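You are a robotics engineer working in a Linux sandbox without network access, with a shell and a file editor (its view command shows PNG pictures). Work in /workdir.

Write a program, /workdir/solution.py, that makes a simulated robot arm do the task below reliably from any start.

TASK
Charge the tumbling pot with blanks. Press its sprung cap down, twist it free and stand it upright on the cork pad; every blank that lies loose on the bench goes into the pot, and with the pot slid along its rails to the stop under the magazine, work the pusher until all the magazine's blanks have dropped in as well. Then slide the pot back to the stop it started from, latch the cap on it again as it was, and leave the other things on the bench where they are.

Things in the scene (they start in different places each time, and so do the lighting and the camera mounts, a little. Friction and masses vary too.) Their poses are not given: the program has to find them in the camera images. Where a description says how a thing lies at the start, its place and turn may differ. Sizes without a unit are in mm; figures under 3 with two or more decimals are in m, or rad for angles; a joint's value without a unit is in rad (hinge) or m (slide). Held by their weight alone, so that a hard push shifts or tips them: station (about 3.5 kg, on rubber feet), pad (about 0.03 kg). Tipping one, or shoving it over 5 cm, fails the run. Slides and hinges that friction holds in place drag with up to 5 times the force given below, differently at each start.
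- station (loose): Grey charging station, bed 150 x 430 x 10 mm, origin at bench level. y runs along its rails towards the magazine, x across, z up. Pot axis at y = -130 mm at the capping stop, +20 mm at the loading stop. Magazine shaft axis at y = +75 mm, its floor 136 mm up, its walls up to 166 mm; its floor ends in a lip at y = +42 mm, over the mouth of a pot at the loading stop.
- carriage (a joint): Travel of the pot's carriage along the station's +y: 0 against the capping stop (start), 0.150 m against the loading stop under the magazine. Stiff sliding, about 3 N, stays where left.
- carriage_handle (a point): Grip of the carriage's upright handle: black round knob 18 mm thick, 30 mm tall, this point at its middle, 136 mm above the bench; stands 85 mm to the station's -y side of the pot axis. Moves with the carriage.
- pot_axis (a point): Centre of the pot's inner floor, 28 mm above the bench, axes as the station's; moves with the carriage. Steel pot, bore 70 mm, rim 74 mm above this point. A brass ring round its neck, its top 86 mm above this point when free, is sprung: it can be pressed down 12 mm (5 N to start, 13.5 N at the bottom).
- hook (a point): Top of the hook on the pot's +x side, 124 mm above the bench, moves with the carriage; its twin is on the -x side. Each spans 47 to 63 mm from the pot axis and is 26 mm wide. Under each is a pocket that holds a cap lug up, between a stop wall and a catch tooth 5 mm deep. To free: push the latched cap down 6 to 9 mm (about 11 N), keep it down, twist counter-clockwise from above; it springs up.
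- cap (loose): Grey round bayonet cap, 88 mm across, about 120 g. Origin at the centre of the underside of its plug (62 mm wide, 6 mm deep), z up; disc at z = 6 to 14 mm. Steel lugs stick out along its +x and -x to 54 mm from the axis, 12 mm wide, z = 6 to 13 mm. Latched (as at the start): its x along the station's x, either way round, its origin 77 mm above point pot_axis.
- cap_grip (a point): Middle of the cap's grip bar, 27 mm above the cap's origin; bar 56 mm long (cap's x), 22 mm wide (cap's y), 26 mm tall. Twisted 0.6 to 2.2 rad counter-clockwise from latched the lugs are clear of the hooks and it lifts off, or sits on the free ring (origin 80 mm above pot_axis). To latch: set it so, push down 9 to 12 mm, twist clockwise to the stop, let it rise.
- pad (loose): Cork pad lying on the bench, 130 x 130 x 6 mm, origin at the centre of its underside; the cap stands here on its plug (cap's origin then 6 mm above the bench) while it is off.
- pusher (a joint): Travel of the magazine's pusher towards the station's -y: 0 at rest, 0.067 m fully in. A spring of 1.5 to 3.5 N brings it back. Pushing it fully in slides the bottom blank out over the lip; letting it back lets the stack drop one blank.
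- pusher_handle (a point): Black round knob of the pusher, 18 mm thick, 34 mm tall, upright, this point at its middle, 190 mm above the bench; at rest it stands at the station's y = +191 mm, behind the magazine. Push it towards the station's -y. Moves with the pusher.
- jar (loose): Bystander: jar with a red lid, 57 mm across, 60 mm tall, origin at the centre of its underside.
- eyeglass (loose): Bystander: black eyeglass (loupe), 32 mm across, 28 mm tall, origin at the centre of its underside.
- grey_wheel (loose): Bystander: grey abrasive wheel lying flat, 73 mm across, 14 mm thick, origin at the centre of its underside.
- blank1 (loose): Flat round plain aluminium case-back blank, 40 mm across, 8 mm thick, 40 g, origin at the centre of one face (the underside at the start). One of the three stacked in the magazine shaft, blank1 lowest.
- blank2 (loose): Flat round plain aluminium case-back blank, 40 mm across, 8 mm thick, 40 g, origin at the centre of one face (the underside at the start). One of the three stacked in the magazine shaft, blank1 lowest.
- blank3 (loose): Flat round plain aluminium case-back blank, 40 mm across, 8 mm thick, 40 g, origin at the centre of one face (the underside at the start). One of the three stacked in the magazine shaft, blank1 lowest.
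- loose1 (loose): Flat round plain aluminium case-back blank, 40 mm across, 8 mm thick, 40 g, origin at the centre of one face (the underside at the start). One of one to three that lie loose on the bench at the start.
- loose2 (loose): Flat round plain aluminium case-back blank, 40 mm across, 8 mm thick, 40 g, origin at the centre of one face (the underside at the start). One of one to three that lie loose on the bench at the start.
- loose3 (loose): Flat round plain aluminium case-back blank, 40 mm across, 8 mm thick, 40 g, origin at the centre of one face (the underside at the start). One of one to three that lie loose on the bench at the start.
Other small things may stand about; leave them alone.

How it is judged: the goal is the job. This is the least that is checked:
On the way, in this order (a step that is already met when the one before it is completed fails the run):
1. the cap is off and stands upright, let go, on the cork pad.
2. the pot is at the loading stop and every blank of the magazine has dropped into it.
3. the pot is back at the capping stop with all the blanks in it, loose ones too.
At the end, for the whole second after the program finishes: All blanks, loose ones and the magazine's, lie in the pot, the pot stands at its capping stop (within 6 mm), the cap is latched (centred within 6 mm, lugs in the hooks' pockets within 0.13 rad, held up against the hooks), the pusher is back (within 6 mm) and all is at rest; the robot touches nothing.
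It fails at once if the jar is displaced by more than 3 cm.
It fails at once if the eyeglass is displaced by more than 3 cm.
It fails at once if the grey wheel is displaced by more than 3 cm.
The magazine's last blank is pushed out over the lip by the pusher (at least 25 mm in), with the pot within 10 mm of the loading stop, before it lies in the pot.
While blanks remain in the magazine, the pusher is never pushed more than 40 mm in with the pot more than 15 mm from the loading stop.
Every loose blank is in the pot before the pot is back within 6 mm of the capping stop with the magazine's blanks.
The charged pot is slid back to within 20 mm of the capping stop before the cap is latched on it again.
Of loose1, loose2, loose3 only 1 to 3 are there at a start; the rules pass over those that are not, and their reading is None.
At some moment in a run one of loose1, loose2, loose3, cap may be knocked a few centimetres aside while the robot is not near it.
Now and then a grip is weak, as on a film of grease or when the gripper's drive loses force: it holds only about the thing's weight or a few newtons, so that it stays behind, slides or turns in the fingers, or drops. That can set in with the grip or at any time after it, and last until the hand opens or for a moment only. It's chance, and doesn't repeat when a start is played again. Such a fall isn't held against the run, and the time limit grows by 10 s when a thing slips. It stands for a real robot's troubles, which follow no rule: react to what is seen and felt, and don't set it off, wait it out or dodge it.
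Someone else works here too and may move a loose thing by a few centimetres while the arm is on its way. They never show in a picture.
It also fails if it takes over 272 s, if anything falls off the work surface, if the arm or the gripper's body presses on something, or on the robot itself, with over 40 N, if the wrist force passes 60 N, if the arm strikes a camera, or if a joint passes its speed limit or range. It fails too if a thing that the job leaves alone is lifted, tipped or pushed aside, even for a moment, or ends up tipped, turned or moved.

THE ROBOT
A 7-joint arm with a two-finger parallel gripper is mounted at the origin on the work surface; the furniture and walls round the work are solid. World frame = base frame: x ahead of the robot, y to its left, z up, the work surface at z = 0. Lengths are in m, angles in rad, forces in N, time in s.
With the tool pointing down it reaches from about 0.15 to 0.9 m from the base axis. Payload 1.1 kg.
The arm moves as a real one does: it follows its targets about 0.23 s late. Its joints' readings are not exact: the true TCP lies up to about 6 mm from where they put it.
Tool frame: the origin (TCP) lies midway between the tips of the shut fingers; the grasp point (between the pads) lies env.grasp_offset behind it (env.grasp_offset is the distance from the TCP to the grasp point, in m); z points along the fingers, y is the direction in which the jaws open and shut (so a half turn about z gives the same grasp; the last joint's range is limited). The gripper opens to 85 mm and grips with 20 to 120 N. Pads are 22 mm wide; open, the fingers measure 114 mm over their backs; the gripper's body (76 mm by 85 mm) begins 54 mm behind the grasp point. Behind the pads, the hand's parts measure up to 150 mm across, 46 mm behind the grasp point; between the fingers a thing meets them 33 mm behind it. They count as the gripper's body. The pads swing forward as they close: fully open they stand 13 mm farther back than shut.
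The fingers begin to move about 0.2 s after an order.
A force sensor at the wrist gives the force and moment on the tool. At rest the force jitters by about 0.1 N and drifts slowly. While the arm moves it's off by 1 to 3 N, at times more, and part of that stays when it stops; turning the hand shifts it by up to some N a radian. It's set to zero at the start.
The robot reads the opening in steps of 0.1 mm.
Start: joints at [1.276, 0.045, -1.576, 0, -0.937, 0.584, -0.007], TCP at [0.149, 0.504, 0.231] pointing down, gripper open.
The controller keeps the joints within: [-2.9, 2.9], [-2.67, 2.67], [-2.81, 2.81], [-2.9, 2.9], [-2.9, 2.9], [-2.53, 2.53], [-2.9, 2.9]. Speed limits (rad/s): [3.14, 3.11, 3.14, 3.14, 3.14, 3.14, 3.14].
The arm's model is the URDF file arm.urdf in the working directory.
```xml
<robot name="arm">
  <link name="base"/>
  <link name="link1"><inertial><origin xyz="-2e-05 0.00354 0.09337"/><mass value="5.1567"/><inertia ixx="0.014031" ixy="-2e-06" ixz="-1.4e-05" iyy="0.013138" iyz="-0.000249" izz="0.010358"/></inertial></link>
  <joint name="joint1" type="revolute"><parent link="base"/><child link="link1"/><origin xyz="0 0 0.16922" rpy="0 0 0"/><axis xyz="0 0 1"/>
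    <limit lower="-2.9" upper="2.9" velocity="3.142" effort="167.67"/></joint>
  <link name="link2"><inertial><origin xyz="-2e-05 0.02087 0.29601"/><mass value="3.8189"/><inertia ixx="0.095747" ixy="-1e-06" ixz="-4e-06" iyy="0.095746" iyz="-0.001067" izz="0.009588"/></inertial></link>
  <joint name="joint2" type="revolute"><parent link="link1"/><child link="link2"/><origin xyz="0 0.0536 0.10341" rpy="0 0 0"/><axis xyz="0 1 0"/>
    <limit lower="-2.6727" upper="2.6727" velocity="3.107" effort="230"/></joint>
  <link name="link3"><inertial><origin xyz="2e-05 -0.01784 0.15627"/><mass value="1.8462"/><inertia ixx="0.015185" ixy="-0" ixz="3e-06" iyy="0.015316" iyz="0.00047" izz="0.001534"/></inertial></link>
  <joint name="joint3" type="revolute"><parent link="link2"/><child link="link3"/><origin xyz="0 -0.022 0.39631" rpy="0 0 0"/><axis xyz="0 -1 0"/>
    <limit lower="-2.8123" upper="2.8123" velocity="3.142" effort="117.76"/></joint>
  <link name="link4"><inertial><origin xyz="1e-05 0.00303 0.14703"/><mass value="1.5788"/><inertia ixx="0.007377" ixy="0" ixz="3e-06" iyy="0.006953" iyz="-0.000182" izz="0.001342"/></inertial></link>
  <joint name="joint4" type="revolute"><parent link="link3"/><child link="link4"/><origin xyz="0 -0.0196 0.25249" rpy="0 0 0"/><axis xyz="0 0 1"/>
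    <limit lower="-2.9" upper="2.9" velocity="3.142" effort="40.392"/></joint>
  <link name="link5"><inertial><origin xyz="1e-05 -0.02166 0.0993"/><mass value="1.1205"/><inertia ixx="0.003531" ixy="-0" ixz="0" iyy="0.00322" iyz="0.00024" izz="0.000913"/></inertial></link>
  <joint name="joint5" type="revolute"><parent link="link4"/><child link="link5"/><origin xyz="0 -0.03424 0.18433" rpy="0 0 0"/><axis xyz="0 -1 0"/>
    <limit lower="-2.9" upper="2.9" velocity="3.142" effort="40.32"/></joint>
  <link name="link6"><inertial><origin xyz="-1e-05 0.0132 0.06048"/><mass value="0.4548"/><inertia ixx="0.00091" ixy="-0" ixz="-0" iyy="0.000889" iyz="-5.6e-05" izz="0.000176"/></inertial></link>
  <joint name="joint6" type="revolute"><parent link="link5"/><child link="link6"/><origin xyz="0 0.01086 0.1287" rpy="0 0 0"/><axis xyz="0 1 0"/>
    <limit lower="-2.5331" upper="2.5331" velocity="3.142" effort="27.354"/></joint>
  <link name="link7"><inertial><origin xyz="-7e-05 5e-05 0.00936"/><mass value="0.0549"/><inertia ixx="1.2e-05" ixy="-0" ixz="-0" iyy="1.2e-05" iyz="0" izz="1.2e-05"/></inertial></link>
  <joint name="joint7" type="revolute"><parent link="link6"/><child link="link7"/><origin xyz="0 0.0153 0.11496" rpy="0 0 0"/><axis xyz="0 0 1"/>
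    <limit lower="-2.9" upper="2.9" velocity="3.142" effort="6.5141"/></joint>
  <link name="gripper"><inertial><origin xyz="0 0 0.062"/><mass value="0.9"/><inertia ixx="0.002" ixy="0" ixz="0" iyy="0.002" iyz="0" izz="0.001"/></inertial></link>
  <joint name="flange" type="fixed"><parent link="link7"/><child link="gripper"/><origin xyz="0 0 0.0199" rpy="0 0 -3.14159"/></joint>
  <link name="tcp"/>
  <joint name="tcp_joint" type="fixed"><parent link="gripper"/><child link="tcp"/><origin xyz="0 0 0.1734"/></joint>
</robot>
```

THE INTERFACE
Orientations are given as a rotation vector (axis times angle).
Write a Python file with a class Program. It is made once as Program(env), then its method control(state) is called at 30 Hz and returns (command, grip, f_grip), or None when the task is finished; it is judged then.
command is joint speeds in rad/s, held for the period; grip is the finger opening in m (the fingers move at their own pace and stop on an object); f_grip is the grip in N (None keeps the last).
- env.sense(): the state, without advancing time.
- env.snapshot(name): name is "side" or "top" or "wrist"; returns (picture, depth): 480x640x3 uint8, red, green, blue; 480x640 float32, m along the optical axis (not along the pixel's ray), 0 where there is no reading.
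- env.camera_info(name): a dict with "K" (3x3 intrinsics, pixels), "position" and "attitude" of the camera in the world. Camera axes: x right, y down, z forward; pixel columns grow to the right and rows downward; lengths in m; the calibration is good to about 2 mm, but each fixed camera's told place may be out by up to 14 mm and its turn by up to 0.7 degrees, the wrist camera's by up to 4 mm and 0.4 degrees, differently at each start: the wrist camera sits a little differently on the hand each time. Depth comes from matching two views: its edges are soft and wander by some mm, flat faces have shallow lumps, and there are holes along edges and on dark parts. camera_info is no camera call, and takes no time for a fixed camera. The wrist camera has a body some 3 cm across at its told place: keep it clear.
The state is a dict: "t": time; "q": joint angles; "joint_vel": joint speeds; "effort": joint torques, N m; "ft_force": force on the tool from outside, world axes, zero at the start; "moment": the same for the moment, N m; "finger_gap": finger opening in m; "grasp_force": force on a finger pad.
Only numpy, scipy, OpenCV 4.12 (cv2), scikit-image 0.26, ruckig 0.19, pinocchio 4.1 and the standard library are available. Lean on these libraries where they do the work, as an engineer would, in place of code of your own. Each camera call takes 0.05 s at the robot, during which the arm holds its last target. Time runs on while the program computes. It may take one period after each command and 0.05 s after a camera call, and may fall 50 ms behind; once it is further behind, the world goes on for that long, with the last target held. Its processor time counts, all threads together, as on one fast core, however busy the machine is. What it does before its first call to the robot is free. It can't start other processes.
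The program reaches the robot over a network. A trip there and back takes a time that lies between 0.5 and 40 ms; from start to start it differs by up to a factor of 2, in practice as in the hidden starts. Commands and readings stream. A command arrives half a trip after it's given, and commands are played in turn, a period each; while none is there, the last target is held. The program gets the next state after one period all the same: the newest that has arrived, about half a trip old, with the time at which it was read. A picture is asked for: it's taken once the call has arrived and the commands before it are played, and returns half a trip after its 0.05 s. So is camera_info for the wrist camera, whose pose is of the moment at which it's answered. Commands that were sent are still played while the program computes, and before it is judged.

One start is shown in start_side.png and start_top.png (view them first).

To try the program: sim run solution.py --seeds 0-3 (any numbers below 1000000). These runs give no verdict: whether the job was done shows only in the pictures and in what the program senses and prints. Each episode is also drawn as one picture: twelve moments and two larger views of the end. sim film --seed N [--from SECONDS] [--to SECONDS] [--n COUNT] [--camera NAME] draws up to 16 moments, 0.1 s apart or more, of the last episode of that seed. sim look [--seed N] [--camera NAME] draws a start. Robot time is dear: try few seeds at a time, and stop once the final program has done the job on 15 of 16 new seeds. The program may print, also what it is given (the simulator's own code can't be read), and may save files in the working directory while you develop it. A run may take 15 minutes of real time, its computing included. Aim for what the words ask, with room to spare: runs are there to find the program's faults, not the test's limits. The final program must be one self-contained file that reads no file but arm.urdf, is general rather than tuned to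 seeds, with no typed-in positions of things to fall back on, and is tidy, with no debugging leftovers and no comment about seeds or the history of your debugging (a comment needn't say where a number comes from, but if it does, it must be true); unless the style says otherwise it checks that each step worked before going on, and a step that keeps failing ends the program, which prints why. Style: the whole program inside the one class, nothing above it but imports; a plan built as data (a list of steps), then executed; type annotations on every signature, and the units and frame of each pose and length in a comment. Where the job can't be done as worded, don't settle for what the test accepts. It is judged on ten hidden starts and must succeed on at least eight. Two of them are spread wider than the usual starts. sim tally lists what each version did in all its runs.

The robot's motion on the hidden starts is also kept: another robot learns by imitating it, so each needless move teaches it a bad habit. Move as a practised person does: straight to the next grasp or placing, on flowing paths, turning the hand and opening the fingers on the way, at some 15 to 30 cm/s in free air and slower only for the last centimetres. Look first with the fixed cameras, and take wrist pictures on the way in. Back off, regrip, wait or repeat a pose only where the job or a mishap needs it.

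View /workdir/start_side.png

View /workdir/start_top.png

```bash
cd /workdir; ls -la; sim --help; sim run --help; sim film --help; sim look --help; nproc; python3 --version; which python python3
```

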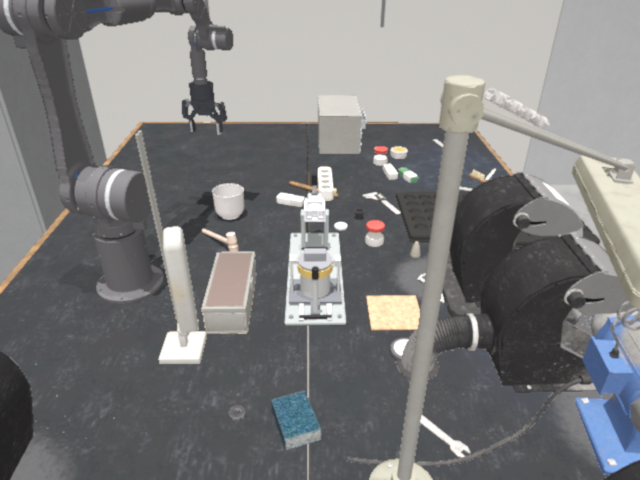

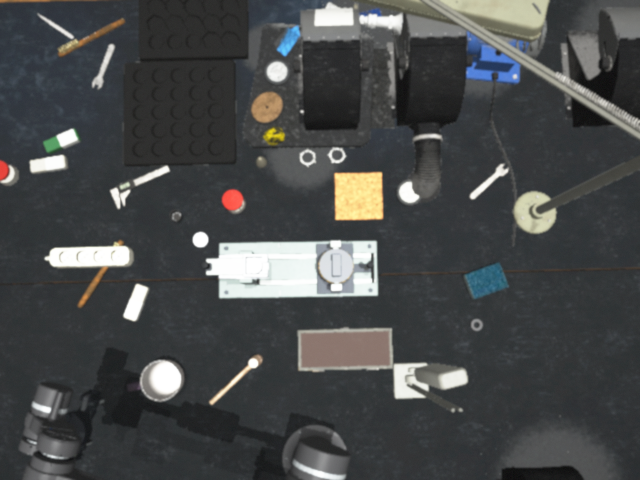

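```text
total 752
drwxr-xr-x  3 agent agent   4096 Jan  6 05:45 .
drwxr-xr-x 23 root  root    4096 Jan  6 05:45 ..
-rw-r--r--  1 agent agent   3468 Jan  1  1970 arm.urdf
drwxr-xr-x  2 agent agent   4096 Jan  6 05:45 pics
-rw-r--r--  1 agent agent 349360 Jan  1  1970 start_side.png
-rw-r--r--  1 agent agent 397972 Jan  1  1970 start_top.png
usage: sim [-h] {run,look,film,tally} ...

positional arguments:
  {run,look,film,tally}

options:
  -h, --help            show this help message and exit
usage: sim run [-h] [--seeds SEEDS] [--film] program

positional arguments:
  program

options:
  -h, --help     show this help message and exit
  --seeds SEEDS
  --film
usage: sim film [-h] [--seed SEED] [--from START] [--to STOP] [--n N]
                [--camera CAMERA]

options:
  -h, --help       show this help message and exit
  --seed SEED
  --from START
  --to STOP
  --n N
  --camera CAMERA
usage: sim look [-h] [--seed SEED] [--camera CAMERA]

options:
  -h, --help       show this help message and exit
  --seed SEED
  --camera CAMERA
4
Python 3.13.15
/bin/python
/bin/python3
```

```bash
cd /workdir; ls pics; for s in 1 2 3 4 5 6; do sim look --seed $s --camera top; done; sim look --seed 1 --camera wrist; sim look --seed 1; ls pics; sim tally
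```

```text
picture: /workdir/pics/look_1.png
picture: /workdir/pics/look_2.png
picture: /workdir/pics/look_3.png
picture: /workdir/pics/look_4.png
picture: /workdir/pics/look_5.png
picture: /workdir/pics/look_6.png
picture: /workdir/pics/look_7.png
picture: /workdir/pics/look_8.png
look_1.png
look_2.png
look_3.png
look_4.png
look_5.png
look_6.png
look_7.png
look_8.png
no runs yet
```

```bash
cd /workdir; python -c "
import cv2,numpy as np
ims=[cv2.imread(f'pics/look_{i}.png') for i in range(1,9)]
print([i.shape for i in ims])
cv2.imwrite('m.png',np.vstack([np.hstack(ims[0:2]),np.hstack(ims[2:4]),np.hstack(ims[4:6])]))
"
```

View /workdir/m.png

View /workdir/pics/look_7.png

View /workdir/pics/look_8.png

```text
[(480, 640, 3), (480, 640, 3), (480, 640, 3), (480, 640, 3), (480, 640, 3), (480, 640, 3), (480, 640, 3), (480, 640, 3)]
```

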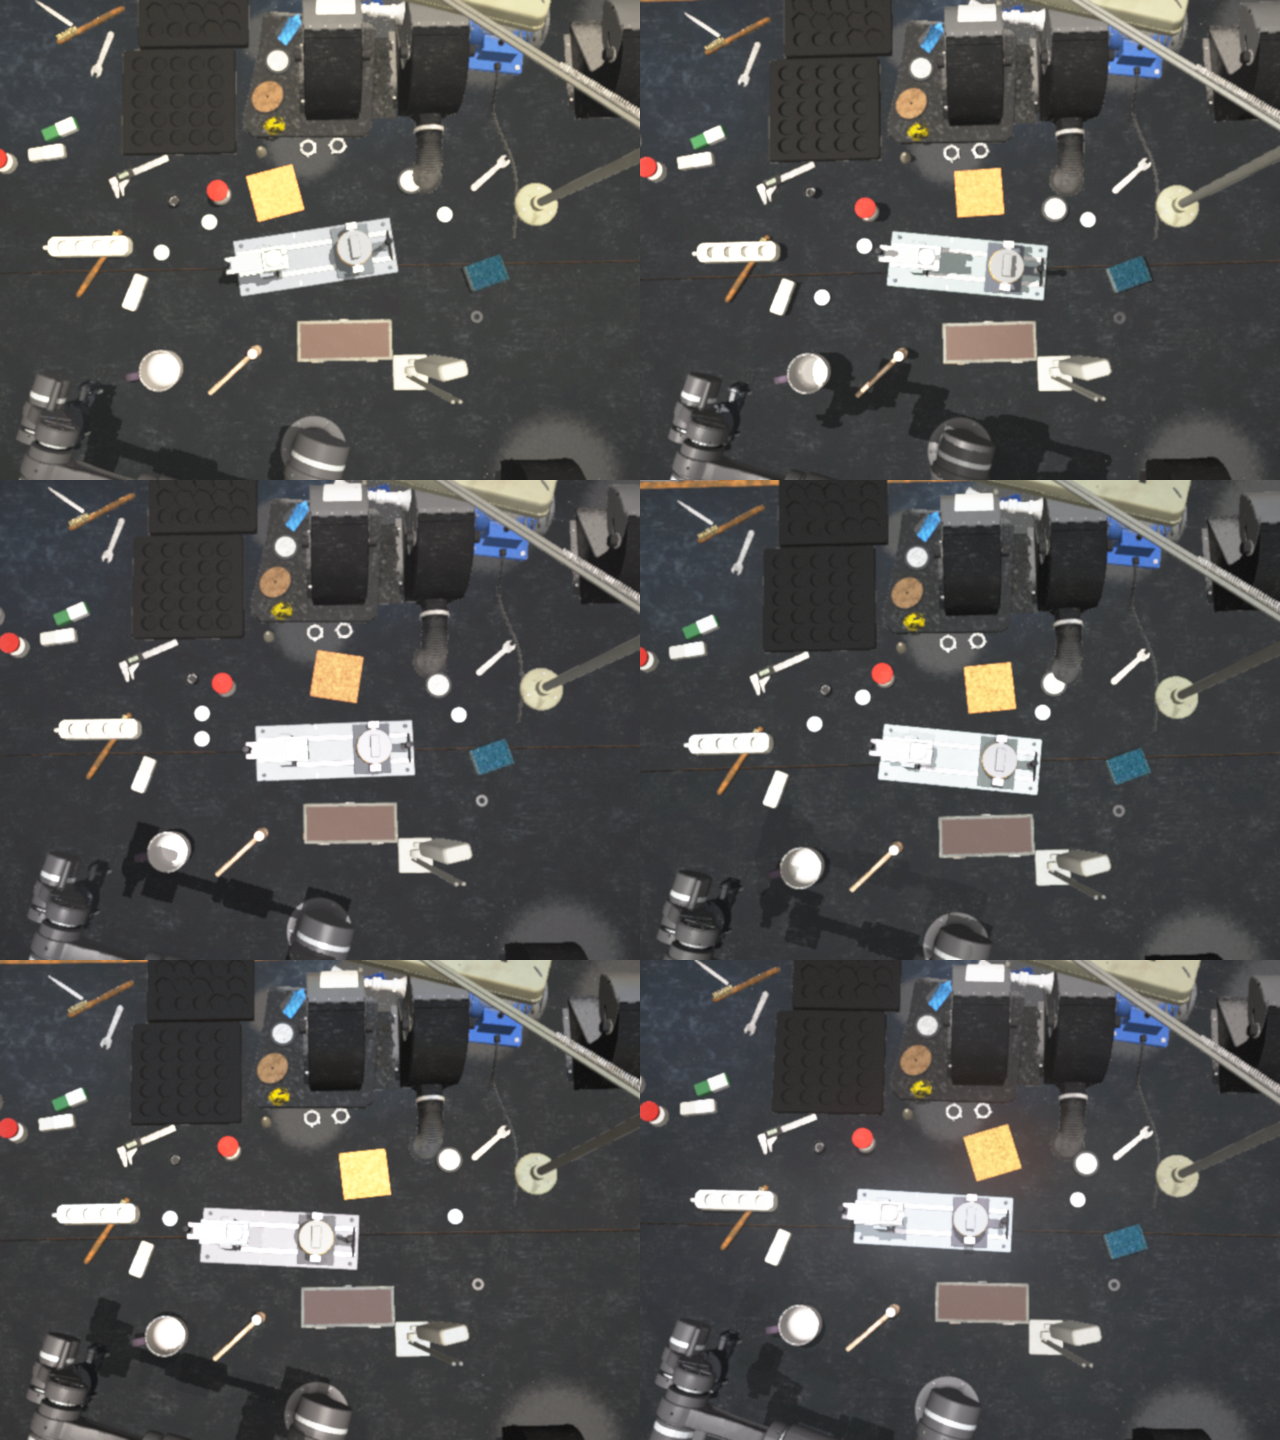

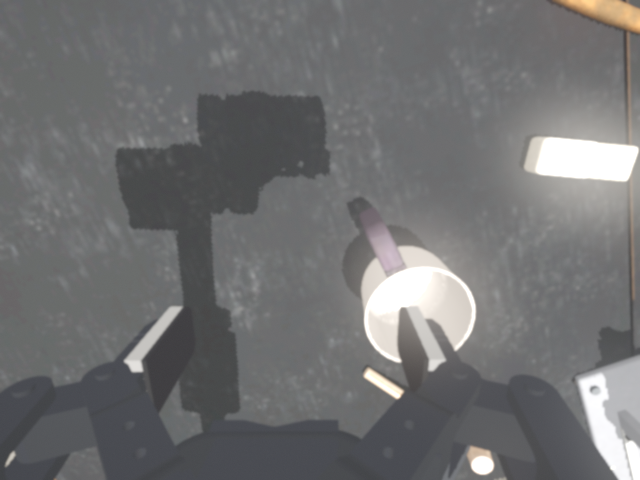

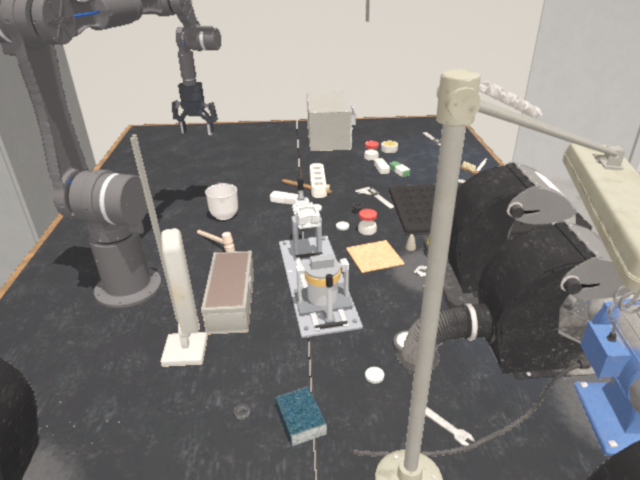

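```bash
cd /workdir; mkdir -p data; cat > probe.py <<'E'
import numpy as np, pickle, time, os
class Program:
    def __init__(s, env):
        s.env=env
    def control(s, st):
        d={'st':st,'go':s.env.grasp_offset}
        for n in ['top','side','wrist']:
            d[n]=(s.env.snapshot(n), s.env.camera_info(n))
        d['top2']=(s.env.snapshot('top'), s.env.camera_info('top'))
        d['st2']=s.env.sense()
        k=len([f for f in os.listdir('/workdir/data') if f.startswith('p')])
        pickle.dump(d,open(f'/workdir/data/p{k}_{os.getpid()}.pkl','wb'))
        print(k,os.getpid(),st,d['go'],[d[n][1] for n in ['top','side','wrist']],d['st2']['t'])
        return None
E
sim run probe.py --seeds 0-1; ls data pics
```

```text
seed 0: ran (1.52 s)
  peaks (forces smoothed over 0.04 s; joint_speed as a share of its limit): {'wrist_N': 0.08, 'joint_speed': 0.0}
  printed:
    1 1055 {'t': 0.0, 'q': array([ 1.27649693e+00,  4.51953964e-02, -1.57651302e+00,  7.76050100e-05,
           -9.36936277e-01,  5.84390691e-01, -7.49423977e-03]), 'joint_vel': array([-1.16457008e-03, -5.04908462e-04, -8.73961871e-04, -8.35042173e-05,
           -4.64911711e-05,  1.47658497e-03,  3.76342898e-04]), 'effort': array([-3.61902349e-02, -2.92310474e+01,  2.68404331e+01, -6.86443256e-01,
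            1.52610173e+00,  9.51448253e-03,  3.39280786e-02]), 'ft_force': array([0., 0., 0.]), 'moment': array([-0.00374321, -0.00242125, -0.00563038]), 'grasp_force': 0.0, 'finger_gap': 0.08541} 0.0187 [{'K': array([[639.80711547,   0.        , 318.09746592],
           [  0.        , 639.80711547, 240.97853585],
           [  0.        ,   0.        ,   1.        ]]), 'position': array([0.37391359, 0.00436836, 1.74204121]), 'attitude': array([-2.15689847,  2.16333178, -0.13091795])}, {'K': array([[507.53008958,   0.        , 329.02727485],
           [  0.        , 507.53008958, 247.15462556],
           [  0.        ,   0.        ,   1.        ]]), 'position': array([ 0.45702478, -1.1432284 ,  0.8004184 ]), 'attitude': array([-2.10424289,  0.1120852 , -0.02771917])}, {'K': array([[351.39699583,   0.        , 324.82055672],
           [  0.        , 351.39699583, 236.98744074],
           [  0.        ,   0.        ,   1.        ]]), 'position': array([0.17891772, 0.57617683, 0.37306936]), 'attitude': array([ 2.80269488, -0.40542505, -0.06330236])}] 0.2167
seed 1: ran (1.52 s)
  peaks (forces smoothed over 0.04 s; joint_speed as a share of its limit): {'wrist_N': 0.08, 'joint_speed': 0.0}
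  printed:
    0 1056 {'t': 0.0, 'q': array([ 1.27650065e+00,  4.51988008e-02, -1.57651820e+00,  7.39074523e-05,
           -9.36935228e-01,  5.84400516e-01, -7.50158210e-03]), 'joint_vel': array([-9.94589953e-04, -7.32198122e-05,  1.34375896e-03,  9.22089851e-04,
            9.94209114e-05,  5.94255430e-04,  7.09364941e-04]), 'effort': array([-3.12448025e-02, -2.91942487e+01,  2.68581236e+01, -6.42638503e-01,
            1.55888155e+00,  2.36477667e-02,  3.33519097e-02]), 'ft_force': array([0., 0., 0.]), 'moment': array([ 0.00555612, -0.01271214,  0.00376102]), 'grasp_force': 0.0, 'finger_gap': 0.08541} 0.0187 [{'K': array([[639.80711547,   0.        , 318.09746592],
           [  0.        , 639.80711547, 240.97853585],
           [  0.        ,   0.        ,   1.        ]]), 'position': array([ 0.36379561, -0.00330236,  1.7312055 ]), 'attitude': array([-2.14827965,  2.18964061, -0.10745728])}, {'K': array([[507.53008958,   0.        , 329.02727485],
           [  0.        , 507.53008958, 247.15462556],
           [  0.        ,   0.        ,   1.        ]]), 'position': array([ 0.47483027, -1.1390684 ,  0.82458236]), 'attitude': array([-2.14209707,  0.08851498, -0.03099771])}, {'K': array([[351.39699583,   0.        , 324.82055672],
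           [  0.        , 351.39699583, 236.98744074],
           [  0.        ,   0.        ,   1.        ]]), 'position': array([0.17891761, 0.5761774 , 0.37307494]), 'attitude': array([ 2.80269359, -0.40542435, -0.06330303])}] 0.225
2 run
data:
p0_1056.pkl
p1_1055.pkl

pics:
look_1.png
look_2.png
look_3.png
look_4.png
look_5.png
look_6.png
look_7.png
look_8.png
```

```bash
cd /workdir; mv data/p0_1056.pkl data/s1.pkl; mv data/p1_1055.pkl data/s0.pkl; cat > lib.py <<'E'
import numpy as np, pickle, cv2
from scipy.spatial.transform import Rotation as Rot
def cloud(snap,info):
    rgb,d=snap;K=info['K'];v,u=np.mgrid[:480,:640]
    p=np.stack([(u-K[0,2])/K[0,0]*d,(v-K[1,2])/K[1,1]*d,d],-1)
    P=p@Rot.from_rotvec(info['attitude']).as_matrix().T+info['position']
    P[d==0]=np.nan
    return P
def hm(z,lo,hi):
    im=cv2.applyColorMap(np.uint8(np.clip(np.nan_to_num((z-lo)/(hi-lo)),0,1)*255),cv2.COLORMAP_TURBO); im[np.isnan(z)]=0; return im
E
python -c "
from lib import *
d=pickle.load(open('data/s1.pkl','rb'))
P=cloud(*d['top']);S=cloud(*d['side']);W=cloud(*d['wrist'])
a=np.hstack([hm(P[...,2],-.02,.05),hm(P[...,2],0,.6)]);b=np.hstack([hm(S[...,2],0,.6),hm(W[...,2],-.01,.03)])
cv2.imwrite('m.png',np.vstack([a,b]))
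for u,v in [(209,222),(161,252),(444,214),(275,192),(353,247),(428,170),(440,372),(455,400),(536,203),(330,100),(600,170)]: print(u,v,P[v,u])
import pinocchio as pin
m=pin.buildModelFromUrdf('arm.urdf');D=m.createData();pin.framesForwardKinematics(m,D,d['st']['q']);T=D.oMf[m.getFrameId('tcp')];print(T)
i=d['wrist'][1];print(T.rotation.T@(i['position']-T.translation),T.rotation.T@Rot.from_rotvec(i['attitude']).as_matrix())
"
```

View /workdir/m.png

```text
209 222 [0.59436503 0.29200437 0.01407716]
161 252 [ 0.51677616  0.42549156 -0.00198179]
444 214 [ 6.05851642e-01 -3.47205660e-01  3.89747207e-04]
275 192 [ 0.67619501  0.11350159 -0.00285103]
353 247 [ 0.50827466 -0.08959475  0.13238932]
428 170 [ 0.71033402 -0.29264637  0.08750183]
440 372 [ 0.21564982 -0.26099985  0.32344819]
455 400 [nan nan nan]
536 203 [ 0.62642213 -0.58870512  0.03212849]
330 100 [ 0.85425092 -0.03741531  0.23656611]
600 170 [ 0.63626706 -0.59833669  0.40539421]
  R =
    0.282884     0.959154 -0.000494166
    0.959153    -0.282885  -0.00137591
  -0.0014595 -8.47586e-05    -0.999999
  p = 0.148376 0.503151 0.230597

[ 0.07847571  0.00862427 -0.14259382] [[-4.62284016e-04 -9.52104022e-01 -3.05773964e-01]
 [ 9.99999798e-01 -5.73382673e-04  2.73522393e-04]
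 [-4.35747263e-04 -3.05773776e-01  9.52104095e-01]]
```

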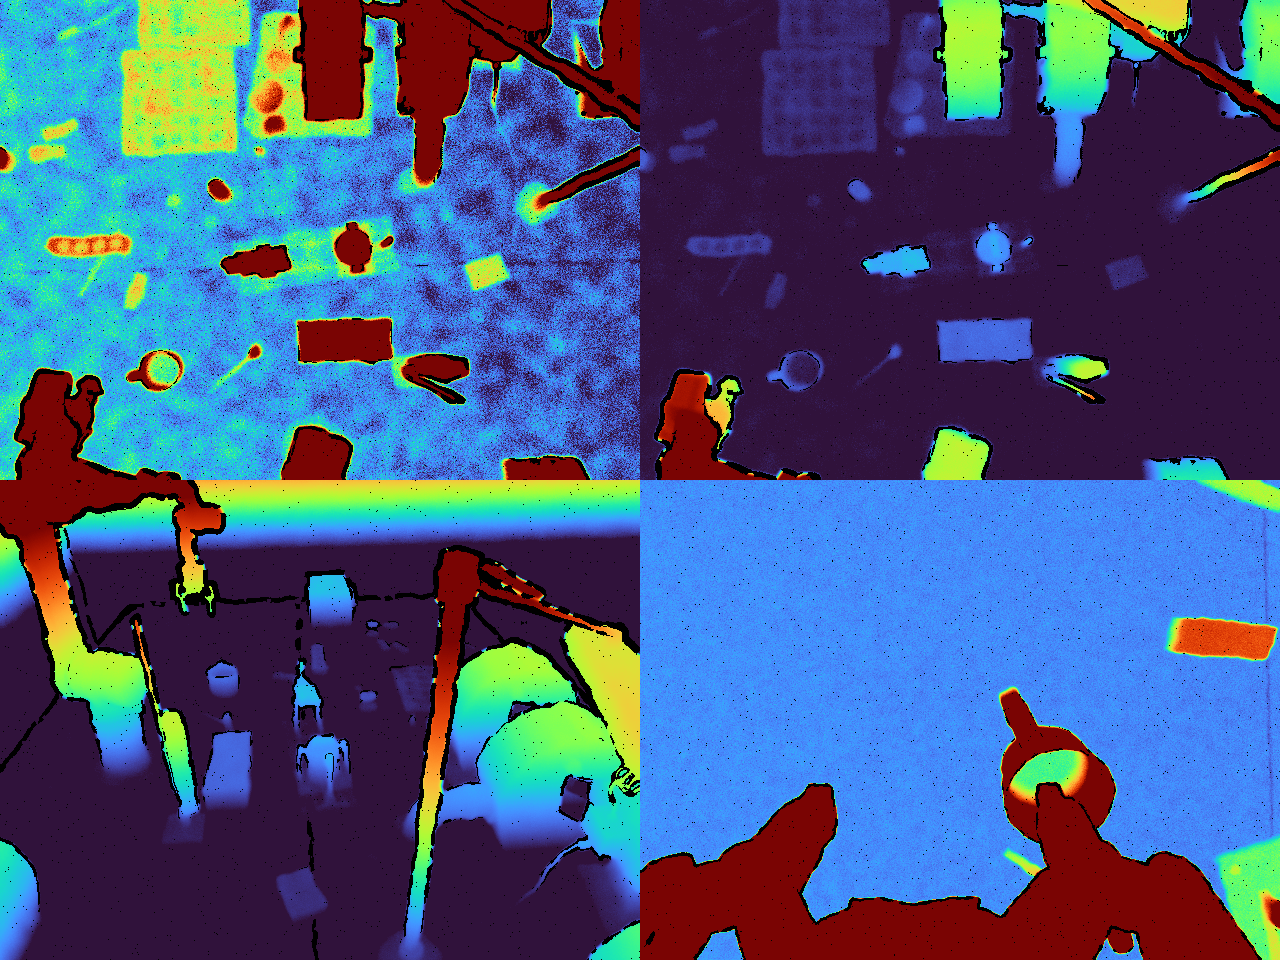

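```bash
cd /workdir; for s in $(seq 7 26); do sim look --seed $s --camera top >/dev/null; done; python -c "
import cv2,numpy as np
ims=[cv2.imread(f'pics/look_{i}.png')[130:370,90:540] for i in range(9,29)]
for k,i in enumerate(ims): cv2.putText(i,str(k+7),(5,20),0,.7,(0,255,255),2)
cv2.imwrite('m.png',np.vstack([np.hstack(ims[i:i+4]) for i in range(0,20,4)]))
"
cat > probe2.py <<'E'
import numpy as np, pickle, pinocchio as pin, ruckig, time
class Program:
    def __init__(s, env):
        s.env=env; s.m=pin.buildModelFromUrdf('arm.urdf'); s.D=s.m.createData(); s.f=s.m.getFrameId('tcp')
        s.g=s.run(); s.log=[]; s.snaps=[]; s.grip=.085
    def control(s, st):
        s.st=st
        return next(s.g,None)
    def fk(s,q):
        pin.framesForwardKinematics(s.m,s.D,q); return s.D.oMf[s.f].copy()
    def ik(s,p):
        c,n=np.cos(p[3]),np.sin(p[3]); R=np.array([[c,n,0],[n,-c,0],[0,0,-1]]); q=s.q.copy()
        for i in range(2):
            T=s.fk(q); e=np.r_[p[:3]-T.translation,pin.log3(R@T.rotation.T)]
            J=pin.computeFrameJacobian(s.m,s.D,q,s.f,pin.LOCAL_WORLD_ALIGNED)
            q=q+np.linalg.pinv(J)@e
        return q
    def snap(s,tag):
        t0=s.st['t']; im=s.env.snapshot('wrist'); st=s.env.sense()
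        s.snaps.append((tag,im,t0,st))
    def go(s,p,snapat=(),tag=''):
        s.i.target_position=list(p); k=0
        while True:
            r=s.o.update(s.i,s.out); s.out.pass_to_input(s.i)
            q=s.ik(np.array(s.out.new_position)); v=(q-s.q)*30; s.q=q
            s.log.append((s.st,q,np.array(s.out.new_position)))
            yield v,s.grip,40.
            k+=1
            if k in snapat: s.snap('mv')
            if r!=ruckig.Result.Working: break
        for k in range(18):
            s.log.append((s.st,q,np.array(s.out.new_position)))
            yield np.zeros(7),s.grip,40.
        s.snap(tag)
    def run(s):
        s.q=s.st['q'].copy(); T=s.fk(s.q); s.info=s.env.camera_info('wrist'); q0=s.q.copy()
        s.snap('start')
        s.o=ruckig.Ruckig(4,1/30); s.i=ruckig.InputParameter(4); s.out=ruckig.OutputParameter(4)
        s.i.current_position=[*T.translation,np.arctan2(T.rotation[1,0],T.rotation[0,0])]
        s.i.max_velocity=[.25,.25,.25,1.5]; s.i.max_acceleration=[.8,.8,.8,4]; s.i.max_jerk=[5,5,5,25]
        yield from s.go([.48,.2,.28,0],tag='pusher')
        s.grip=.045
        yield from s.go([.51,-.09,.26,0.15],snapat=(14,24,34),tag='pot high')
        yield from s.go([.51,-.09,.18,0.15],tag='pot low')
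        s.grip=.06
        yield from s.go([.51,-.09,.22,1.6],tag='pot turned')
        yield from s.go([.606,-.347,.2,0],snapat=(20,30),tag='blank high')
        s.grip=.0
        yield from s.go([.606,-.347,.17,0],tag='blank shut')
        pickle.dump(dict(log=s.log,snaps=s.snaps,info=s.info,q0=q0),open('/workdir/data/probe2.pkl','wb'))
E
sim run probe2.py --seeds 1
```

View /workdir/m.png

```text
seed 1: ran (13.65 s)
  peaks (forces smoothed over 0.04 s; joint_speed as a share of its limit): {'wrist_N': 0.98, 'joint_speed': 0.45}
seed 1 drawn, picture: /workdir/pics/film_3_1.png
1 run
```

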